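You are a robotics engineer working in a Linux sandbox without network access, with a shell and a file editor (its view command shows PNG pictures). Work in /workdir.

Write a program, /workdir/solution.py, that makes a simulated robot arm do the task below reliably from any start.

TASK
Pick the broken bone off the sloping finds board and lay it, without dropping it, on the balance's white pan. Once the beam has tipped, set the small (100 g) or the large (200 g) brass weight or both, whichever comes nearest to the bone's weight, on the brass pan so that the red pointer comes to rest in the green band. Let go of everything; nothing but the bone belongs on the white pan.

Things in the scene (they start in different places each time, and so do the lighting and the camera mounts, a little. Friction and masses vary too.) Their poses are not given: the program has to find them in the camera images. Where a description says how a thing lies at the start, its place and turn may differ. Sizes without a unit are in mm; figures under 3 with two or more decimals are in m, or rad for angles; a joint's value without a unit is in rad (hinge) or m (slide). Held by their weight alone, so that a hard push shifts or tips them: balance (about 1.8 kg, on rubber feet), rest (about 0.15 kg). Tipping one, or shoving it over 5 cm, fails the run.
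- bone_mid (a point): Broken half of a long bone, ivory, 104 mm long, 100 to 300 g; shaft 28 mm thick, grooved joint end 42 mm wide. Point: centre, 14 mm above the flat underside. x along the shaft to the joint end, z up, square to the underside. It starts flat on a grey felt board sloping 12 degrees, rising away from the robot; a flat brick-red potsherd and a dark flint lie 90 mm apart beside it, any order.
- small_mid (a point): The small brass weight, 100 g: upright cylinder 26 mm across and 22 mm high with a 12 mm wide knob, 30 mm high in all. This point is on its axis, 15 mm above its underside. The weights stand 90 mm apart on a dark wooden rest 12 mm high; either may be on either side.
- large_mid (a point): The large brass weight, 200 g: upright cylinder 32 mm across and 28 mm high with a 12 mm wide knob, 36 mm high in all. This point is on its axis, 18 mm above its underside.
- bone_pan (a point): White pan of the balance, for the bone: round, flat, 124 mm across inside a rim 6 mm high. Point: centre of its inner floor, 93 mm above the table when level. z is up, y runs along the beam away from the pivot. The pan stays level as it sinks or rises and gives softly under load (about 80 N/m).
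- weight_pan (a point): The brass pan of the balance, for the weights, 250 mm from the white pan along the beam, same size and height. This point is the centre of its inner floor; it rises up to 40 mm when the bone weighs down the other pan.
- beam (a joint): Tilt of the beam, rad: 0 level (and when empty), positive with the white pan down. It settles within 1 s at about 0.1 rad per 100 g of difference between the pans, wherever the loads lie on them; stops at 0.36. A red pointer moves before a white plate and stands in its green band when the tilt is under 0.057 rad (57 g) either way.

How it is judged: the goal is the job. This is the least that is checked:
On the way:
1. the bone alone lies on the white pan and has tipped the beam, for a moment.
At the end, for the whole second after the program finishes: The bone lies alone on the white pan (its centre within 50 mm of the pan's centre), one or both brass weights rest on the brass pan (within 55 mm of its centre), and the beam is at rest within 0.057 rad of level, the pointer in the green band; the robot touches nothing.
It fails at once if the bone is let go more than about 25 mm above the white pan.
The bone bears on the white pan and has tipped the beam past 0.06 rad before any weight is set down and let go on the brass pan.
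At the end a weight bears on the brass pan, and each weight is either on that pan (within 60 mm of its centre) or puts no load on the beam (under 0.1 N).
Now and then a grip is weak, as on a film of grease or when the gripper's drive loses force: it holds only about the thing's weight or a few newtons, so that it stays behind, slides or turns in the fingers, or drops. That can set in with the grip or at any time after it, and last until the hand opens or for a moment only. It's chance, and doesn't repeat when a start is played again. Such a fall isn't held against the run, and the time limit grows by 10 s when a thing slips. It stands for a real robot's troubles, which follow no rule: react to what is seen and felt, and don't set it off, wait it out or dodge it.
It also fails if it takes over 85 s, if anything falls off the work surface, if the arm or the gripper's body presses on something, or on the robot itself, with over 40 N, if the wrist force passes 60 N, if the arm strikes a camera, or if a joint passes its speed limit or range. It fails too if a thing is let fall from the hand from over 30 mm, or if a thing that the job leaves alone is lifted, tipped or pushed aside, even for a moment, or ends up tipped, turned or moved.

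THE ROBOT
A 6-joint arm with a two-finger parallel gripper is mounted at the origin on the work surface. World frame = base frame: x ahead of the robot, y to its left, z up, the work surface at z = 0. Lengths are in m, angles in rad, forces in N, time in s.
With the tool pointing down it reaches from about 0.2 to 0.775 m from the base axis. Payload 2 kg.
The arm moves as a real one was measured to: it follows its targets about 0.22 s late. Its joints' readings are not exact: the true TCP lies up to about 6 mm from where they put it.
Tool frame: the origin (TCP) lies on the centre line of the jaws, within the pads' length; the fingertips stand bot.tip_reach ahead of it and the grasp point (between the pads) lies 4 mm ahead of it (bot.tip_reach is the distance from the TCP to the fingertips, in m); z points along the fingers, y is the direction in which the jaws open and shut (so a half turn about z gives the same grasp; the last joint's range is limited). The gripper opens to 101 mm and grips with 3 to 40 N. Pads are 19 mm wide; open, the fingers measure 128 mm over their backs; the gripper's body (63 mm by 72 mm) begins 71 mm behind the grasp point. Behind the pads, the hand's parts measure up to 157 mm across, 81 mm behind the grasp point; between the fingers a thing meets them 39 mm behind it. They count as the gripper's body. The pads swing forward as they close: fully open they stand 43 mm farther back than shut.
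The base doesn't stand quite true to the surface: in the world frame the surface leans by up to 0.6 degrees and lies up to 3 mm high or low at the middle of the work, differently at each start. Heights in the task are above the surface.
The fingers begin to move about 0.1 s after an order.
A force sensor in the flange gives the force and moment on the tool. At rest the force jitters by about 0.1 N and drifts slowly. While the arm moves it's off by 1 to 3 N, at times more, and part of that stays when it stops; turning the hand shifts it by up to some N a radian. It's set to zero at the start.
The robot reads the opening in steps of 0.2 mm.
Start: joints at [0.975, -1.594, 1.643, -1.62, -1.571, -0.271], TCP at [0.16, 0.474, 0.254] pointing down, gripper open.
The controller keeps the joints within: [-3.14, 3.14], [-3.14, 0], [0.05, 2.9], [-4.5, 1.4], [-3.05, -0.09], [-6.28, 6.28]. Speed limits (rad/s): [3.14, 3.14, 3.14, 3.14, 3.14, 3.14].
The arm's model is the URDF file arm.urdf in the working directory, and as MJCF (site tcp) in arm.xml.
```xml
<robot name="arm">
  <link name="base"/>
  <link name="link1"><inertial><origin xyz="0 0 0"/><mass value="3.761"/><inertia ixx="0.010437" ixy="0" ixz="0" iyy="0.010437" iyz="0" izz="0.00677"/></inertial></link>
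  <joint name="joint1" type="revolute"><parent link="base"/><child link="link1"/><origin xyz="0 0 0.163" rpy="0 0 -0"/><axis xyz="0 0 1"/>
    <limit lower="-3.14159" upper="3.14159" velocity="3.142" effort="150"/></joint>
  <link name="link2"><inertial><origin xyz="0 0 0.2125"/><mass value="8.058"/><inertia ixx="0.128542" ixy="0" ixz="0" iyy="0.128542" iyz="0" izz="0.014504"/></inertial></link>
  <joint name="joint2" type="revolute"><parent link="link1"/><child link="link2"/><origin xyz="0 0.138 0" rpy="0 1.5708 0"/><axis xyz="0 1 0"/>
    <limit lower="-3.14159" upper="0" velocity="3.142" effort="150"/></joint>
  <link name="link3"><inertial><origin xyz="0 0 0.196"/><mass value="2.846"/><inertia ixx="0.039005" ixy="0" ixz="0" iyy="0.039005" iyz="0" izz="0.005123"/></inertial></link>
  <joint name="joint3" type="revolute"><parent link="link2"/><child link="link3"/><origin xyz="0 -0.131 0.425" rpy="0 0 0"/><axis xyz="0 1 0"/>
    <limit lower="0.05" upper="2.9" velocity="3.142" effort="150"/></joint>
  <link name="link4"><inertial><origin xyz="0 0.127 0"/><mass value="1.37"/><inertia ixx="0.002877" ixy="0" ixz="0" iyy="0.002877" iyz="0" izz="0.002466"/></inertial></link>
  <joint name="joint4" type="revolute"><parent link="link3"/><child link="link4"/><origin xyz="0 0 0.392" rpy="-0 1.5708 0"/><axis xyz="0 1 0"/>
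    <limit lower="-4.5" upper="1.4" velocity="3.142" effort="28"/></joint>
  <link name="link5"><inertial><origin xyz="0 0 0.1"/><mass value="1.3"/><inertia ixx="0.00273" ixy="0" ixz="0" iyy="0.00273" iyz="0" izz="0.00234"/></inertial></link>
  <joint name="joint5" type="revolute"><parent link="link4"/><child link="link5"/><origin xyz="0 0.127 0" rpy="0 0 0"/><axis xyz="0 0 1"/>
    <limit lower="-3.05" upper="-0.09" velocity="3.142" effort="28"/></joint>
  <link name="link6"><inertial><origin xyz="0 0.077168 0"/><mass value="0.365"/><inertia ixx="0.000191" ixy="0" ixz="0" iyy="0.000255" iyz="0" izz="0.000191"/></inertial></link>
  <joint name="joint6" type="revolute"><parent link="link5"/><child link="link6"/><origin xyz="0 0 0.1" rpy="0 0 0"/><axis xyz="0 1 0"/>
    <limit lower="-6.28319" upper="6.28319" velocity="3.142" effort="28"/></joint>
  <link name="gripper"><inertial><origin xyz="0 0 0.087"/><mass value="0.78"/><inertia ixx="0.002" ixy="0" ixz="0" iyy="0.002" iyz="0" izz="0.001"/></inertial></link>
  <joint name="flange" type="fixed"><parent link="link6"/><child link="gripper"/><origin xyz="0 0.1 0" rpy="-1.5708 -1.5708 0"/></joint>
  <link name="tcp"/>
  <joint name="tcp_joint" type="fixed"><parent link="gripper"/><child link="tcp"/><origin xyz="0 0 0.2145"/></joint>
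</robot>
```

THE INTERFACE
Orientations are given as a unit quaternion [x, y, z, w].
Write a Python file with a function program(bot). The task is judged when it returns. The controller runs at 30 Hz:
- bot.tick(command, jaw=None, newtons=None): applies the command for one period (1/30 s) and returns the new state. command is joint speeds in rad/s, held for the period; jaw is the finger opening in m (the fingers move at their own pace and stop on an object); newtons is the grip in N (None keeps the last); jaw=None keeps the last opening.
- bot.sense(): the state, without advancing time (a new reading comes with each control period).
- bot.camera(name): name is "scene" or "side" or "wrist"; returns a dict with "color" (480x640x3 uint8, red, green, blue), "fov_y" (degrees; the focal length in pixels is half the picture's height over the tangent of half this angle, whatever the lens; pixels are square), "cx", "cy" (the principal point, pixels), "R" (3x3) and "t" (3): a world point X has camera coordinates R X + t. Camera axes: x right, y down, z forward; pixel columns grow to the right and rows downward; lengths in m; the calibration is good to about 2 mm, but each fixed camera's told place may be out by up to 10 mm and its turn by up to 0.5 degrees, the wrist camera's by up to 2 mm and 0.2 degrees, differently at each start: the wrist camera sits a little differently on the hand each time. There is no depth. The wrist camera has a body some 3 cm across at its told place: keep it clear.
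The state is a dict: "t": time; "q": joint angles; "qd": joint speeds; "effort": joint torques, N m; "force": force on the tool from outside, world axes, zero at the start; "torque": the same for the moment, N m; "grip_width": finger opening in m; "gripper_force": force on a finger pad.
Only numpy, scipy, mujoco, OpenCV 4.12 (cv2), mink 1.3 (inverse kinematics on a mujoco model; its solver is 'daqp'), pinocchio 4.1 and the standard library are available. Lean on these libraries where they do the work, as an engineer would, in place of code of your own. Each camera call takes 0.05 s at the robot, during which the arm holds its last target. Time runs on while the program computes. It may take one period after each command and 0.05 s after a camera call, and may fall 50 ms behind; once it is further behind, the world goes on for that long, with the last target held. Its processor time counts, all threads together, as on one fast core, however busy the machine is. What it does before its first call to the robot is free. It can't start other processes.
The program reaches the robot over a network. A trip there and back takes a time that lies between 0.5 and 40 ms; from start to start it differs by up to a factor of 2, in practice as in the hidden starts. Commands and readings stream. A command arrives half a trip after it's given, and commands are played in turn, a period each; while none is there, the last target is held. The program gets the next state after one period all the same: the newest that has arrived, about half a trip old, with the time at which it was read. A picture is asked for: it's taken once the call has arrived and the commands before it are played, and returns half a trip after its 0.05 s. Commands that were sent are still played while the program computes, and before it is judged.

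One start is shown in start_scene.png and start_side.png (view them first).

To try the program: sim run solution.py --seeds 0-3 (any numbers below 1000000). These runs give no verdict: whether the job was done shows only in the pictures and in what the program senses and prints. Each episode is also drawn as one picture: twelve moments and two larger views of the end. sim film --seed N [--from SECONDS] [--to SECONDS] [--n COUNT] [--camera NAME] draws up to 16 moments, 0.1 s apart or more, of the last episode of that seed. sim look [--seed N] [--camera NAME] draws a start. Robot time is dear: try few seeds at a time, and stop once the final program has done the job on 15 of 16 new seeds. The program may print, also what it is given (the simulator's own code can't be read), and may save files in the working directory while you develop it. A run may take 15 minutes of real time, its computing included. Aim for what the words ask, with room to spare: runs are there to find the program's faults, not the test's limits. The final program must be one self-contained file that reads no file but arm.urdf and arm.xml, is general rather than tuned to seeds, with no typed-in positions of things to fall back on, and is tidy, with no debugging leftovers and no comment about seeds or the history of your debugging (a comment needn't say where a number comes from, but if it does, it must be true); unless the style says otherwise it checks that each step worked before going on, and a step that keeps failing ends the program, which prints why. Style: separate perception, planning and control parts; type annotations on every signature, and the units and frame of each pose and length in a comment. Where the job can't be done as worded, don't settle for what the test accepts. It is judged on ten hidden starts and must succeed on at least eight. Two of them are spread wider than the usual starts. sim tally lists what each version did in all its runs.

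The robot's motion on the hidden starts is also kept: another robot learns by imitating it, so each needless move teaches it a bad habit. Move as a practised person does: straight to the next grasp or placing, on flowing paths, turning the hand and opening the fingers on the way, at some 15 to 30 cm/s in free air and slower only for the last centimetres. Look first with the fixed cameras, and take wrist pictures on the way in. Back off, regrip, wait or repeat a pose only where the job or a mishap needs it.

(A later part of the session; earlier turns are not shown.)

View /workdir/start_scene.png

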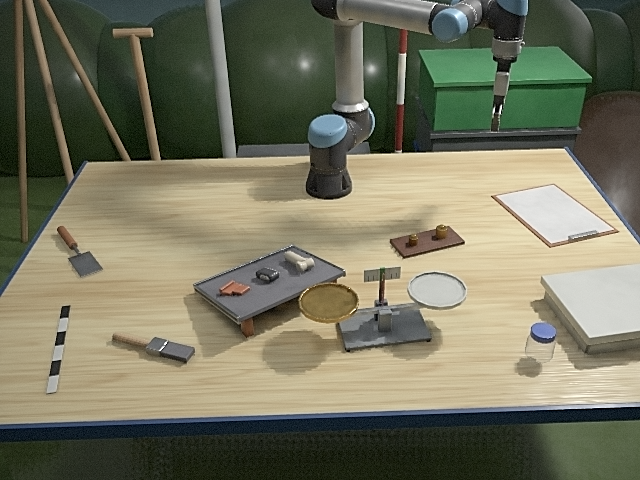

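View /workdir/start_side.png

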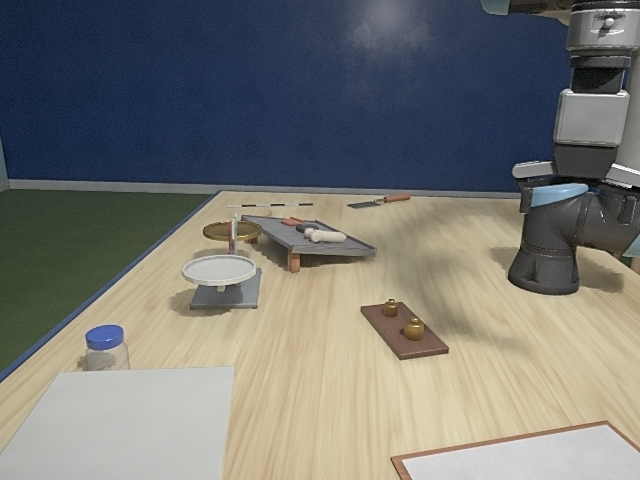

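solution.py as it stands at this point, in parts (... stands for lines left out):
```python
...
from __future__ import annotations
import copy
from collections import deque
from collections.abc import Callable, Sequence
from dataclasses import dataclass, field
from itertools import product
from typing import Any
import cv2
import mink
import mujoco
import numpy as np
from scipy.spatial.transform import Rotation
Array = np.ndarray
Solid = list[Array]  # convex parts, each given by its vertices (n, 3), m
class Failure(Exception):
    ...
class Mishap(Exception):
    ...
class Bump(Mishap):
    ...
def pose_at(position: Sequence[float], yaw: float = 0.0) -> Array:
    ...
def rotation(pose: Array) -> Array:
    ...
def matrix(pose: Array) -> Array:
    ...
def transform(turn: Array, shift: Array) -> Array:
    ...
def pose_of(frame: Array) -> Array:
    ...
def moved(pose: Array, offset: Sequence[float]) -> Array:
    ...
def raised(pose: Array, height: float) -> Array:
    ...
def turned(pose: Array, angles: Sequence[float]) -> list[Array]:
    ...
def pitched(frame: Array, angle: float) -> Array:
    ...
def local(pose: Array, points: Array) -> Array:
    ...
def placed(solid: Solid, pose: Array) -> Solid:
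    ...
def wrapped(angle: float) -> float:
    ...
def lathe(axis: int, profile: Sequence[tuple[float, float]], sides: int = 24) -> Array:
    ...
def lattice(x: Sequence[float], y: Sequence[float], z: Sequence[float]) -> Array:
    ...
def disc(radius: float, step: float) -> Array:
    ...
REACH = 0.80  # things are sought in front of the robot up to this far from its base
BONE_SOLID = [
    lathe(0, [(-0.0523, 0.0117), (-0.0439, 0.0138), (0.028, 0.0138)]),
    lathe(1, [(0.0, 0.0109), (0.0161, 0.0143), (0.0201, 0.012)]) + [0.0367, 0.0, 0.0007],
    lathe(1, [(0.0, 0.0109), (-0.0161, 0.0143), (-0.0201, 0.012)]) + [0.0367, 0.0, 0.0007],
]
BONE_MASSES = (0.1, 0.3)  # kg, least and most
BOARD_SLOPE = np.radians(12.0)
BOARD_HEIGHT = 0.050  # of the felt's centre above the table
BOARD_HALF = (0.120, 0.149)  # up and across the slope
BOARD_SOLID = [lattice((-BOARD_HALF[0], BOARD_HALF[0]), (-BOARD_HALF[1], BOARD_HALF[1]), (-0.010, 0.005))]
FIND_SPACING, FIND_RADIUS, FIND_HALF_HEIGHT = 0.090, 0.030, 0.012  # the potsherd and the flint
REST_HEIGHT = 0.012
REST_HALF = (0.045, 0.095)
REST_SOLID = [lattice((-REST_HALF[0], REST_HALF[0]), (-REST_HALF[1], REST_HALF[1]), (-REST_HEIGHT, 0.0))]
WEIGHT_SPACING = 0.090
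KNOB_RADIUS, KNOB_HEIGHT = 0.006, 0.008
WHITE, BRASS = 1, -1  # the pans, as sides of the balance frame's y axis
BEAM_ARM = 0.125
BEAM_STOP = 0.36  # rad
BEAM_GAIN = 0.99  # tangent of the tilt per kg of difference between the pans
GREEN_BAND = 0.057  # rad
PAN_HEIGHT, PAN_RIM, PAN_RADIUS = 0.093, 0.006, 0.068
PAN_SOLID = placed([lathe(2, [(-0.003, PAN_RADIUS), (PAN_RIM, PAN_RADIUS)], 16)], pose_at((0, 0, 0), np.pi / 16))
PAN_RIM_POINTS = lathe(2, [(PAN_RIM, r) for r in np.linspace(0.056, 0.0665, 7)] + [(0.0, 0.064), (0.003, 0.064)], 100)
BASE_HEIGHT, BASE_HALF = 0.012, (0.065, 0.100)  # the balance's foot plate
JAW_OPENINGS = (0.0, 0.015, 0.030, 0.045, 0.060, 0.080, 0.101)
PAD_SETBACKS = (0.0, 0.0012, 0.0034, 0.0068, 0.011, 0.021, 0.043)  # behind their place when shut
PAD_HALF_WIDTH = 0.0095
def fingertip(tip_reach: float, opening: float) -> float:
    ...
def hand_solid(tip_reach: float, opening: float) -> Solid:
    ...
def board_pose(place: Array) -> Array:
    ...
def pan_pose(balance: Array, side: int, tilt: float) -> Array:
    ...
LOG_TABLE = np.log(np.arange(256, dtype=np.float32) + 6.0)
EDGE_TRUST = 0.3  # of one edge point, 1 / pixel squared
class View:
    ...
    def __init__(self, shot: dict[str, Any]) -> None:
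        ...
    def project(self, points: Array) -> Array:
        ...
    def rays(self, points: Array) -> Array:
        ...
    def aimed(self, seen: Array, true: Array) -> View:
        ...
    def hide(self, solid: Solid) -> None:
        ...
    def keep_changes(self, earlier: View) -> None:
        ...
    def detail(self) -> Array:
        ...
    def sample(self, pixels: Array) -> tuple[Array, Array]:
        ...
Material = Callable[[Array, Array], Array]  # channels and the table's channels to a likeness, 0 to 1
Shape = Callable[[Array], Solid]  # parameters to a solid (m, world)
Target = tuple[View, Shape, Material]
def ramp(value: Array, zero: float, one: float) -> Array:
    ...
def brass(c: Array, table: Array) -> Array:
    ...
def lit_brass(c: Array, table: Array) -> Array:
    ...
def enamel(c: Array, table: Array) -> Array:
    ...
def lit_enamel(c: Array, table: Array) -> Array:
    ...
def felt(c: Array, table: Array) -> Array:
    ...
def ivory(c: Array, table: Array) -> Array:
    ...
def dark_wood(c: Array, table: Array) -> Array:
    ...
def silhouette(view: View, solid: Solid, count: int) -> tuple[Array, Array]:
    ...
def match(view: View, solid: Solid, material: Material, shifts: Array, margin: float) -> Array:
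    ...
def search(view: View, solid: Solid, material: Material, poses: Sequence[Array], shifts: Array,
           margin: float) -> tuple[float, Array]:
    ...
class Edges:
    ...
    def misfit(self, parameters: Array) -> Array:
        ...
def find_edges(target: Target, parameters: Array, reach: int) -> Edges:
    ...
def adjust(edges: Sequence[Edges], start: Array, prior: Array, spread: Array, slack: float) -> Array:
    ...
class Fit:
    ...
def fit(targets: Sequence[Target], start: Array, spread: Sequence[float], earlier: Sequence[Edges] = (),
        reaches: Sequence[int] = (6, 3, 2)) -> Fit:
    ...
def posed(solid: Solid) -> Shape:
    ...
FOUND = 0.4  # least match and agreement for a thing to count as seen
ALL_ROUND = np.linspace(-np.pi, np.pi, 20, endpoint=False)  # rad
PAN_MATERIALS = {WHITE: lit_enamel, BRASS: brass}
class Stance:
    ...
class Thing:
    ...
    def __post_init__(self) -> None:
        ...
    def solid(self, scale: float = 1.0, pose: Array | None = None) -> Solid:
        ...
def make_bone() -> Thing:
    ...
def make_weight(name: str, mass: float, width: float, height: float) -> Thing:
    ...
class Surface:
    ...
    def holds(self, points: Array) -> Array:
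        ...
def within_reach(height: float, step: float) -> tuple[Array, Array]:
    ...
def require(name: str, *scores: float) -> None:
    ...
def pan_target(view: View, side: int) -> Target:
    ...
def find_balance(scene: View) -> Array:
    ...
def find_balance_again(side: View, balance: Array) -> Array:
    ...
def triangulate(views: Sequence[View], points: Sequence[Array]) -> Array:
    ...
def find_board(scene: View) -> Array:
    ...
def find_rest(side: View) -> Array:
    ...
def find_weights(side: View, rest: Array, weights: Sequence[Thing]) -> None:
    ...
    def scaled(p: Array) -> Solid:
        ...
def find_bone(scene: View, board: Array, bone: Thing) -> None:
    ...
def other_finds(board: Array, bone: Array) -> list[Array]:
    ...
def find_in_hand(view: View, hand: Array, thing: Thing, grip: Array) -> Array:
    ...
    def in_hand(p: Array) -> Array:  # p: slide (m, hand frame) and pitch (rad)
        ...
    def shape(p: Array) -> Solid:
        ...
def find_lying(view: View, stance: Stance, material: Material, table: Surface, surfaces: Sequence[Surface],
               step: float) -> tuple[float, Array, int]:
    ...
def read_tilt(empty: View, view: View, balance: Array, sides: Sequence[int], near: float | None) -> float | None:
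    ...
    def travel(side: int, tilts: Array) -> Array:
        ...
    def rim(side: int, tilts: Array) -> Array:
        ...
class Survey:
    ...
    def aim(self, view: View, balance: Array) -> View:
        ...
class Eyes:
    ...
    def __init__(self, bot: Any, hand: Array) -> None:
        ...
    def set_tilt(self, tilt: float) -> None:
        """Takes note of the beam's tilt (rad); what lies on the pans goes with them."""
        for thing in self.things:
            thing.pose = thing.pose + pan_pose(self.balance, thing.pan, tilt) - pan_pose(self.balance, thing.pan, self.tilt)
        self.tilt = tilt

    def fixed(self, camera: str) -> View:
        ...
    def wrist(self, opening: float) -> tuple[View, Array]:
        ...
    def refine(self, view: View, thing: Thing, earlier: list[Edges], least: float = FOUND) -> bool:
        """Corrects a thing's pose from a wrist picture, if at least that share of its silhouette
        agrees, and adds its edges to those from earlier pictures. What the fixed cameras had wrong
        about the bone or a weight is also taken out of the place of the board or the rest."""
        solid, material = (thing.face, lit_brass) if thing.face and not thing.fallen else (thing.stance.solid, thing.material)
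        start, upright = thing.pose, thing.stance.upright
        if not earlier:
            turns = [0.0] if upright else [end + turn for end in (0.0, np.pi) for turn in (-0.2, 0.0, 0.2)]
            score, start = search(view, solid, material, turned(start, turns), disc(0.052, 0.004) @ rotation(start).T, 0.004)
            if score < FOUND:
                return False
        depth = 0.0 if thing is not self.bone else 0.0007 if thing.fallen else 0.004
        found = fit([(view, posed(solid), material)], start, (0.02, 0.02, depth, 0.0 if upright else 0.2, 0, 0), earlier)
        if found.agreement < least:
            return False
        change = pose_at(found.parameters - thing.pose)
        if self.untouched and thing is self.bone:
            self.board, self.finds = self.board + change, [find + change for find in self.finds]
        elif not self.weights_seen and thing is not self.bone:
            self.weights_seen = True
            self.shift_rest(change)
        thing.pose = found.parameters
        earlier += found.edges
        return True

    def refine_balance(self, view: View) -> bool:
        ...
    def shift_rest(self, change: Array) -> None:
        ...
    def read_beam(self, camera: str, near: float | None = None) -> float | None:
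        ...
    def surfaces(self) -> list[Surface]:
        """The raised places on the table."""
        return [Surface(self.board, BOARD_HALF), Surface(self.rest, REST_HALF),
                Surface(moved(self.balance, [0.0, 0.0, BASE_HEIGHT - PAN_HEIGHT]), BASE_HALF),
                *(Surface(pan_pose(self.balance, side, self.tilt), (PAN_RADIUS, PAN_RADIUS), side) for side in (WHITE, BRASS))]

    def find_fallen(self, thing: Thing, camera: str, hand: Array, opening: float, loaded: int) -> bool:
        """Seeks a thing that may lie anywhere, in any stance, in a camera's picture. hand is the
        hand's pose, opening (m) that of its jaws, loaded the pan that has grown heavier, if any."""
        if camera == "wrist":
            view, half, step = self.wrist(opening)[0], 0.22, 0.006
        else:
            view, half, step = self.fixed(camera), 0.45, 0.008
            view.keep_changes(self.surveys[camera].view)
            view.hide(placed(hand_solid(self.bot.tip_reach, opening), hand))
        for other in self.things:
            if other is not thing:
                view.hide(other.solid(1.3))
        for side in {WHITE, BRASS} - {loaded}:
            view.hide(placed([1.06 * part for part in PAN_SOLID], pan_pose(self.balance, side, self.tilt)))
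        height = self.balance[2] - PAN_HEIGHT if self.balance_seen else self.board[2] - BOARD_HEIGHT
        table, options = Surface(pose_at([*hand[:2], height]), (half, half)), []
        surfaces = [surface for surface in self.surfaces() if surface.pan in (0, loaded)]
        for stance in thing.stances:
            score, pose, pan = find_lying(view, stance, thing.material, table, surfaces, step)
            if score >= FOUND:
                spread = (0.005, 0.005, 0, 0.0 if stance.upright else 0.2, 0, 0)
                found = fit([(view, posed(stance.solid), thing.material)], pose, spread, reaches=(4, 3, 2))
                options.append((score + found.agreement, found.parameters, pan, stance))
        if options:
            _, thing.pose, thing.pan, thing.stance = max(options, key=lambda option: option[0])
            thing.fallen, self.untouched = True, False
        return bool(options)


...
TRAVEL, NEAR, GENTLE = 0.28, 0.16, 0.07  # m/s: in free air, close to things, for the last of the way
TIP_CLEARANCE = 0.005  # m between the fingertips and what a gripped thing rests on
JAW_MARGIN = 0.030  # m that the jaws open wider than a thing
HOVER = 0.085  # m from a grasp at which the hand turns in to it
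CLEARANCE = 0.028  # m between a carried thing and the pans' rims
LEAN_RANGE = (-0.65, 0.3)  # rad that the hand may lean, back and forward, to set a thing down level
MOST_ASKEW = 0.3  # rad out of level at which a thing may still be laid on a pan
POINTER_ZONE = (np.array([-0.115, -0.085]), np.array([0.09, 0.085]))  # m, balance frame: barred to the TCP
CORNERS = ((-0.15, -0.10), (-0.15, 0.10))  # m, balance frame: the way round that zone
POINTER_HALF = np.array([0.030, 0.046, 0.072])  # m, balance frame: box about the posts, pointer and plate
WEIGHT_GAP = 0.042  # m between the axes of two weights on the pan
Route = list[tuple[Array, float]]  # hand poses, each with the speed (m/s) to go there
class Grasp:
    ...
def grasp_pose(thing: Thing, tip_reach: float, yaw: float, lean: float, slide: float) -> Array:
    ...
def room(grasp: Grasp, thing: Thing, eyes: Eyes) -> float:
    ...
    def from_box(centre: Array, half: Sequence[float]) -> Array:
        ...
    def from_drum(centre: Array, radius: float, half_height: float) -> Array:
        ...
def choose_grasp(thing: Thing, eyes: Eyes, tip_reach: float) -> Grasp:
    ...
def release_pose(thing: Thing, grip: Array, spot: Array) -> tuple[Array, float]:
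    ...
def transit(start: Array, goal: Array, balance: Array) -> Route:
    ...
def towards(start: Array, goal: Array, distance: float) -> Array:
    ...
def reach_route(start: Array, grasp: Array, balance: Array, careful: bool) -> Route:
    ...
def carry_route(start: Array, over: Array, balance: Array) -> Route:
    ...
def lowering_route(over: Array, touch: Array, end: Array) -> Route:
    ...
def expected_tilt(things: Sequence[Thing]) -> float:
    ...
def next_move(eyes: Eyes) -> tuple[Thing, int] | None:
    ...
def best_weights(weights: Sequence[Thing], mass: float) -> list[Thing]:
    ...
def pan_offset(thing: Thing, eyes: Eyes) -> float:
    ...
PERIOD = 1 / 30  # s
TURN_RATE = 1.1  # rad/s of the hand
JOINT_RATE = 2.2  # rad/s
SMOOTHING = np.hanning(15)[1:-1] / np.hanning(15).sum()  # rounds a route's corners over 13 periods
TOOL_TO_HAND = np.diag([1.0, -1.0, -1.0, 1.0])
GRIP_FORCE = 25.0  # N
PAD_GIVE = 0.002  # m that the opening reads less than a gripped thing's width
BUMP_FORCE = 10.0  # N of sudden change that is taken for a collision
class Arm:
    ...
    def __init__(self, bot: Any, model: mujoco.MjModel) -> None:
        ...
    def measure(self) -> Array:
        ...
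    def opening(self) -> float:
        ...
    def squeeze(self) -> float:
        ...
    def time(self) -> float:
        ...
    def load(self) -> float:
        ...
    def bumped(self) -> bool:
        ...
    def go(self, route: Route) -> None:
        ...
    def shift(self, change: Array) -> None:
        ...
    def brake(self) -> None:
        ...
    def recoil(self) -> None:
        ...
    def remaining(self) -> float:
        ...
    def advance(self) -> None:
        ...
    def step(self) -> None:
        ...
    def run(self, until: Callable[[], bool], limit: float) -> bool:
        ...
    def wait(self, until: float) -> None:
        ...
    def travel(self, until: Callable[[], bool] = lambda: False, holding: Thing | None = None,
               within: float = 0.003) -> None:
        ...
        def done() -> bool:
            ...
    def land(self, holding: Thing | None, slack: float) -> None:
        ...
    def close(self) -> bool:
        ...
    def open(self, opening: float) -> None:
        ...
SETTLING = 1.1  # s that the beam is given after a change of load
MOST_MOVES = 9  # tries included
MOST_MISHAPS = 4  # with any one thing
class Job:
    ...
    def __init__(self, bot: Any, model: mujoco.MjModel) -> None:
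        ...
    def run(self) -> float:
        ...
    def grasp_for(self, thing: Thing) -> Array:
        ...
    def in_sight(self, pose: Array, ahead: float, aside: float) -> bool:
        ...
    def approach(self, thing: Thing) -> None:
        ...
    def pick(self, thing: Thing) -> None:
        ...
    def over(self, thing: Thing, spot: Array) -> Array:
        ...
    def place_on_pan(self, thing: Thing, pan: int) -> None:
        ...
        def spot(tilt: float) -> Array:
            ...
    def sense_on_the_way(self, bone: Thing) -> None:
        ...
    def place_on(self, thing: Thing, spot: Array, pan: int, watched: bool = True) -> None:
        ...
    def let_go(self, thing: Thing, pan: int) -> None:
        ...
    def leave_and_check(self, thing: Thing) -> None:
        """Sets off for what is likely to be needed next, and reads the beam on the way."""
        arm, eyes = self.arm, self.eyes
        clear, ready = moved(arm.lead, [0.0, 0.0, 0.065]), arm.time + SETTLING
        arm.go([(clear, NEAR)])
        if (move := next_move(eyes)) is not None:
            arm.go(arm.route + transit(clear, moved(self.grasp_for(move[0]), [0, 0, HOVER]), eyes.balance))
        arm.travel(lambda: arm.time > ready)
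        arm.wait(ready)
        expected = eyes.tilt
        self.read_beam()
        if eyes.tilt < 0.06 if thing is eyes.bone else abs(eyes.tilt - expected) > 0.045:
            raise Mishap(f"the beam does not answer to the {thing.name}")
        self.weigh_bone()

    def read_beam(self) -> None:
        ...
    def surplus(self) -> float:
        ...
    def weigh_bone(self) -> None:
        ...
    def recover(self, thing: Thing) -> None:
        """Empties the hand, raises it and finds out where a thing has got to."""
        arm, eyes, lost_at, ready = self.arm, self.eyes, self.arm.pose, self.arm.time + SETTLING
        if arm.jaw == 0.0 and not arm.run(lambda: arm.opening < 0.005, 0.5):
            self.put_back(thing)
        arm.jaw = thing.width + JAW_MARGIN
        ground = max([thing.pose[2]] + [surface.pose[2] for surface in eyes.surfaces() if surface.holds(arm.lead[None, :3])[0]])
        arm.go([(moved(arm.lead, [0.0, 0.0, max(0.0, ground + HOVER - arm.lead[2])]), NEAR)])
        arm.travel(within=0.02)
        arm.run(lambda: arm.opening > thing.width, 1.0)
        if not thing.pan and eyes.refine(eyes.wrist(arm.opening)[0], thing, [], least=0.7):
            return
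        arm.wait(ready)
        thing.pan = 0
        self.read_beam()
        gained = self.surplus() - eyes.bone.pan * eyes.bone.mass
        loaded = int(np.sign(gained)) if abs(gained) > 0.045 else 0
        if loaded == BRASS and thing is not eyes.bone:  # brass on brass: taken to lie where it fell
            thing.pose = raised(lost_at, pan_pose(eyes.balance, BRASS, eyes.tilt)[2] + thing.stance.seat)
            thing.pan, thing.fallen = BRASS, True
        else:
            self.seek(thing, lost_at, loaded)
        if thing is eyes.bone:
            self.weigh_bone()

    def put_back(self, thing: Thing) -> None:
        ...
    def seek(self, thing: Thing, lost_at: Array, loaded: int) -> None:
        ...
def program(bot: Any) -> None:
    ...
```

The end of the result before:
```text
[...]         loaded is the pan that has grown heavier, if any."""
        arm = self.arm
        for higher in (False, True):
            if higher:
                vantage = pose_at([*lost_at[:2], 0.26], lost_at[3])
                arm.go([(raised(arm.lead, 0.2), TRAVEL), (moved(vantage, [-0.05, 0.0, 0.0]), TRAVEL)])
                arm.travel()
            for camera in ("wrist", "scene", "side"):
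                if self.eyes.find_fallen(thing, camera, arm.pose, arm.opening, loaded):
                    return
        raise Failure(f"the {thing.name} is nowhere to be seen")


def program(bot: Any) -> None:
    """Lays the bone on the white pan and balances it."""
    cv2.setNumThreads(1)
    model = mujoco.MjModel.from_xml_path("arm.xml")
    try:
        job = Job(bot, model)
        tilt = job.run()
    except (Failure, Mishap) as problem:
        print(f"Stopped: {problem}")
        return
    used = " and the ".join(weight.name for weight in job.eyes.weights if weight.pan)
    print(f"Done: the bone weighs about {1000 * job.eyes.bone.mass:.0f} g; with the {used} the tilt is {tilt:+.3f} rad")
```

```bash
cd /workdir && python - <<'E'
s=open('solution.py').read()
def rep(a,b):
    global s
    assert s.count(a)==1,(s.count(a),a)
    s=s.replace(a,b)
rep("""                options.append((score + found.agreement, found.parameters, pan, stance))
""","""                if found.agreement >= FOUND and np.linalg.norm(found.parameters[:2]) < REACH:
                    options.append((score + found.agreement, found.parameters, pan, stance))
""")
rep("""            arm.go(arm.route + transit(clear, moved(self.grasp_for(move[0]), [0, 0, HOVER]), eyes.balance))
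""","""            hover = moved(choose_grasp(move[0], eyes, self.tip_reach).pose, [0, 0, HOVER])
            arm.go(arm.route + transit(clear, hover, eyes.balance))
""")
rep("""            thing.pose = thing.pose + pan_pose(self.balance, thing.pan, tilt) - pan_pose(self.balance, thing.pan, self.tilt)
""","""            before, after = (pan_pose(self.balance, thing.pan, angle) for angle in (self.tilt, tilt))
            thing.pose = thing.pose + after - before
""")
rep("""        solid, material = (thing.face, lit_brass) if thing.face and not thing.fallen else (thing.stance.solid, thing.material)
""","""        by_face = thing.face is not None and not thing.fallen
        solid, material = (thing.face, lit_brass) if by_face else (thing.stance.solid, thing.material)
""")
rep("""            score, start = search(view, solid, material, turned(start, turns), disc(0.052, 0.004) @ rotation(start).T, 0.004)
""","""            shifts = disc(0.052, 0.004) @ rotation(start).T
            score, start = search(view, solid, material, turned(start, turns), shifts, 0.004)
""")
rep("""        found = fit([(view, posed(solid), material)], start, (0.02, 0.02, depth, 0.0 if upright else 0.2, 0, 0), earlier)
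""","""        spread = (0.02, 0.02, depth, 0.0 if upright else 0.2, 0, 0)
        found = fit([(view, posed(solid), material)], start, spread, earlier)
""")
rep("""        return [Surface(self.board, BOARD_HALF), Surface(self.rest, REST_HALF),
                Surface(moved(self.balance, [0.0, 0.0, BASE_HEIGHT - PAN_HEIGHT]), BASE_HALF),
                *(Surface(pan_pose(self.balance, side, self.tilt), (PAN_RADIUS, PAN_RADIUS), side) for side in (WHITE, BRASS))]
""","""        foot_plate = Surface(moved(self.balance, [0.0, 0.0, BASE_HEIGHT - PAN_HEIGHT]), BASE_HALF)
        pans = [Surface(pan_pose(self.balance, side, self.tilt), (PAN_RADIUS, PAN_RADIUS), side)
                for side in (WHITE, BRASS)]
        return [Surface(self.board, BOARD_HALF), Surface(self.rest, REST_HALF), foot_plate, *pans]
""")
rep("""        ground = max([thing.pose[2]] + [surface.pose[2] for surface in eyes.surfaces() if surface.holds(arm.lead[None, :3])[0]])
""","""        below = [surface.pose[2] for surface in eyes.surfaces() if surface.holds(arm.lead[None, :3])[0]]
        ground = max([thing.pose[2], *below])
""")
open('solution.py','w').write(s)
E
awk 'length>120{print FILENAME": "FNR}' solution.py
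python - <<'E'
import re,ast
s=open('/workdir/solution.py').read()
t=ast.parse(s)
names=set()
for n in ast.walk(t):
    if isinstance(n,(ast.FunctionDef,ast.ClassDef)): names.add(n.name)
    if isinstance(n,ast.FunctionDef):
        if n.returns is None or any(a.annotation is None and a.arg!='self' for a in n.args.args): print('unannotated',n.name)
for n in t.body:
    if isinstance(n,ast.Assign):
        for x in ast.walk(n.targets[0]):
            if isinstance(x,ast.Name): names.add(x.id)
    if isinstance(n,(ast.Import,ast.ImportFrom)):
        for a in n.names: names.add(a.asname or a.name)
for n in names:
    if len(re.findall(r'\b'+n+r'\b',s))<2: print('unused',n)
E
cat dev/fault.py dev/trace.py dev/mk.py; sim tally
```

```text
unused annotations
unused __post_init__
unused program
def _wrap(cls,name,show):
    f=getattr(cls,name)
    def g(self,*a,**k):
        b=show(self,a,None,None); r=f(self,*a,**k); show(self,a,r,b if b is not None else 0); return r
    setattr(cls,name,g)
def _s1(self,a,r,b):
    if b is None: return a[1].pose.copy()
    print(' refine',a[1].name,r,np.round((a[1].pose-b)*1000,1)[:4],np.round(a[1].pose[:3],4))
def _s2(self,a,r,b):
    if b is None: return self.balance.copy()
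    print(' pan',r,np.round((self.balance-b)*1000,1)[:3])
def _s3(self,a,r,b):
    if b is not None: print(' beam',a[0],r if r is None else round(r,4),'expected',round(self.tilt,4))
def _s4(self,a,r,b):
    if b is not None: print(' fallen',a[0].name,a[1],r,np.round(a[0].pose,3),a[0].pan,a[0].stances.index(a[0].stance))
_wrap(Eyes,'refine',_s1);_wrap(Eyes,'refine_balance',_s2);_wrap(Eyes,'read_beam',_s3);_wrap(Eyes,'find_fallen',_s4)

import json
def _fault(s,j,n):
    if not s.log: 
        plan=json.load(open('/workdir/dev/plan.json')); s.plan=plan[int(abs(s.pics[0]['t'][0])*1e6)%len(plan)]; s.grips=0; s.was=False; s.t0=None; s.open=None; print('plan',s.plan); return j,n
    st=s.log[-1][2]; held=st['gripper_force']>5 and st['grip_width']>.01
    if held and not s.was and (s.t0 is None or st['t']-s.t0>1): s.grips+=1; s.t0=st['t']
    s.was=held
    for k,dt in list(s.plan):
        if s.grips==k and held and st['t']>s.t0+dt: s.plan.remove([k,dt]); s.open=(st['t']+.15,st['grip_width']+.004); print('DROP',round(st['t'],2))
    if s.open and st['t']<s.open[0]: return s.open[1],n
    return j,n
def _wrap(cls,name,show):
    f=getattr(cls,name)
    def g(self,*a,**k):
        b=show(self,a,None,None); r=f(self,*a,**k); show(self,a,r,b if b is not None else 0); return r
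    setattr(cls,name,g)
def _s1(self,a,r,b):
    if b is None: return a[1].pose.copy()
    print(' refine',a[1].name,r,np.round((a[1].pose-b)*1000,1)[:4],np.round(a[1].pose[:3],4))
def _s2(self,a,r,b):
    if b is None: return self.balance.copy()
    print(' pan',r,np.round((self.balance-b)*1000,1)[:4])
def _s3(self,a,r,b):
    if b is not None: print(' beam',a[0],r if r is None else round(r,4),'expected',round(self.tilt,4))
def _s4(self,a,r,b):
    if b is not None: print(' fallen',a[0].name,a[1],r,np.round(a[0].pose,3),a[0].pan,a[0].stances.index(a[0].stance))
_wrap(Eyes,'refine',_s1);_wrap(Eyes,'refine_balance',_s2);_wrap(Eyes,'read_beam',_s3);_wrap(Eyes,'find_fallen',_s4)
import sys
src=open('/workdir/solution.py').read().replace('def program(bot','def _program(bot')
extra=open(sys.argv[1]).read() if len(sys.argv)>1 else ''
open('/workdir/dev/logged.py','w').write(src+'''
import pickle, time, traceback
class _Bot:
    def __init__(s,b): s.b=b; s.tip_reach=b.tip_reach; s.pics=[]; s.log=[]; s.fits=[]
    def sense(s): return s.b.sense()
    def tick(s,c,j=None,n=None):
        j,n=_fault(s,j,n); r=s.b.tick(c,j,n); s.log.append((np.array(c),j,r)); return r
    def camera(s,n):
        c=s.b.camera(n); s.pics.append(dict(c,name=n,s=s.b.sense())); return c
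def _fault(s,j,n): return j,n
'''+extra+'''
def program(bot):
    global fit
    b=_Bot(bot); f0=fit
    def fit(targets,*a,**k):
        r=f0(targets,*a,**k)
        b.fits.append((len(b.pics)-1,r.parameters,r.agreement,[(e.pixels,e.shape(r.parameters),e.tried,e.view.clear if len(b.pics)>3 else None) for e in r.edges])); return r
    try: _program(b)
    except Exception: traceback.print_exc(); print(traceback.format_exc())
    name='run_%d'%int(time.time()*1000); print(name)
    pickle.dump(dict(pics=b.pics,log=b.log,fits=b.fits),open('/workdir/data/'+name+'.pkl','wb'))
''')
version 1, dev/cap.py: 2 runs, on seeds 0-1; peak wrist force 0 N, highest fall 0 mm, largest shift of a thing to be left alone 0 mm
version 2, dev/survey.py: 2 runs, on seeds 0-1; peak wrist force 1 N, highest fall 0 mm, largest shift of a thing to be left alone 0 mm
version 3, dev/cap.py: 16 runs, on seeds 2-17; peak wrist force 0 N, highest fall 0 mm, largest shift of a thing to be left alone 0 mm
version 4, dev/logged.py: 3 runs, on seeds 0-2; peak wrist force 10 N, highest fall 0 mm, largest shift of a thing to be left alone 0 mm
version 5, dev/logged.py: 6 runs, on seeds 3-8; peak wrist force 8 N, highest fall 0 mm, largest shift of a thing to be left alone 0 mm
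version 6, dev/logged.py: 3 runs, on seeds 9-11; peak wrist force 13 N, highest fall 1 mm, largest shift of a thing to be left alone 0 mm
version 7, dev/logged.py: 4 runs, on seeds 12-15; peak wrist force 32 N, highest fall 118 mm, largest shift of a thing to be left alone 0 mm
The program as it stands hasn't run.
```

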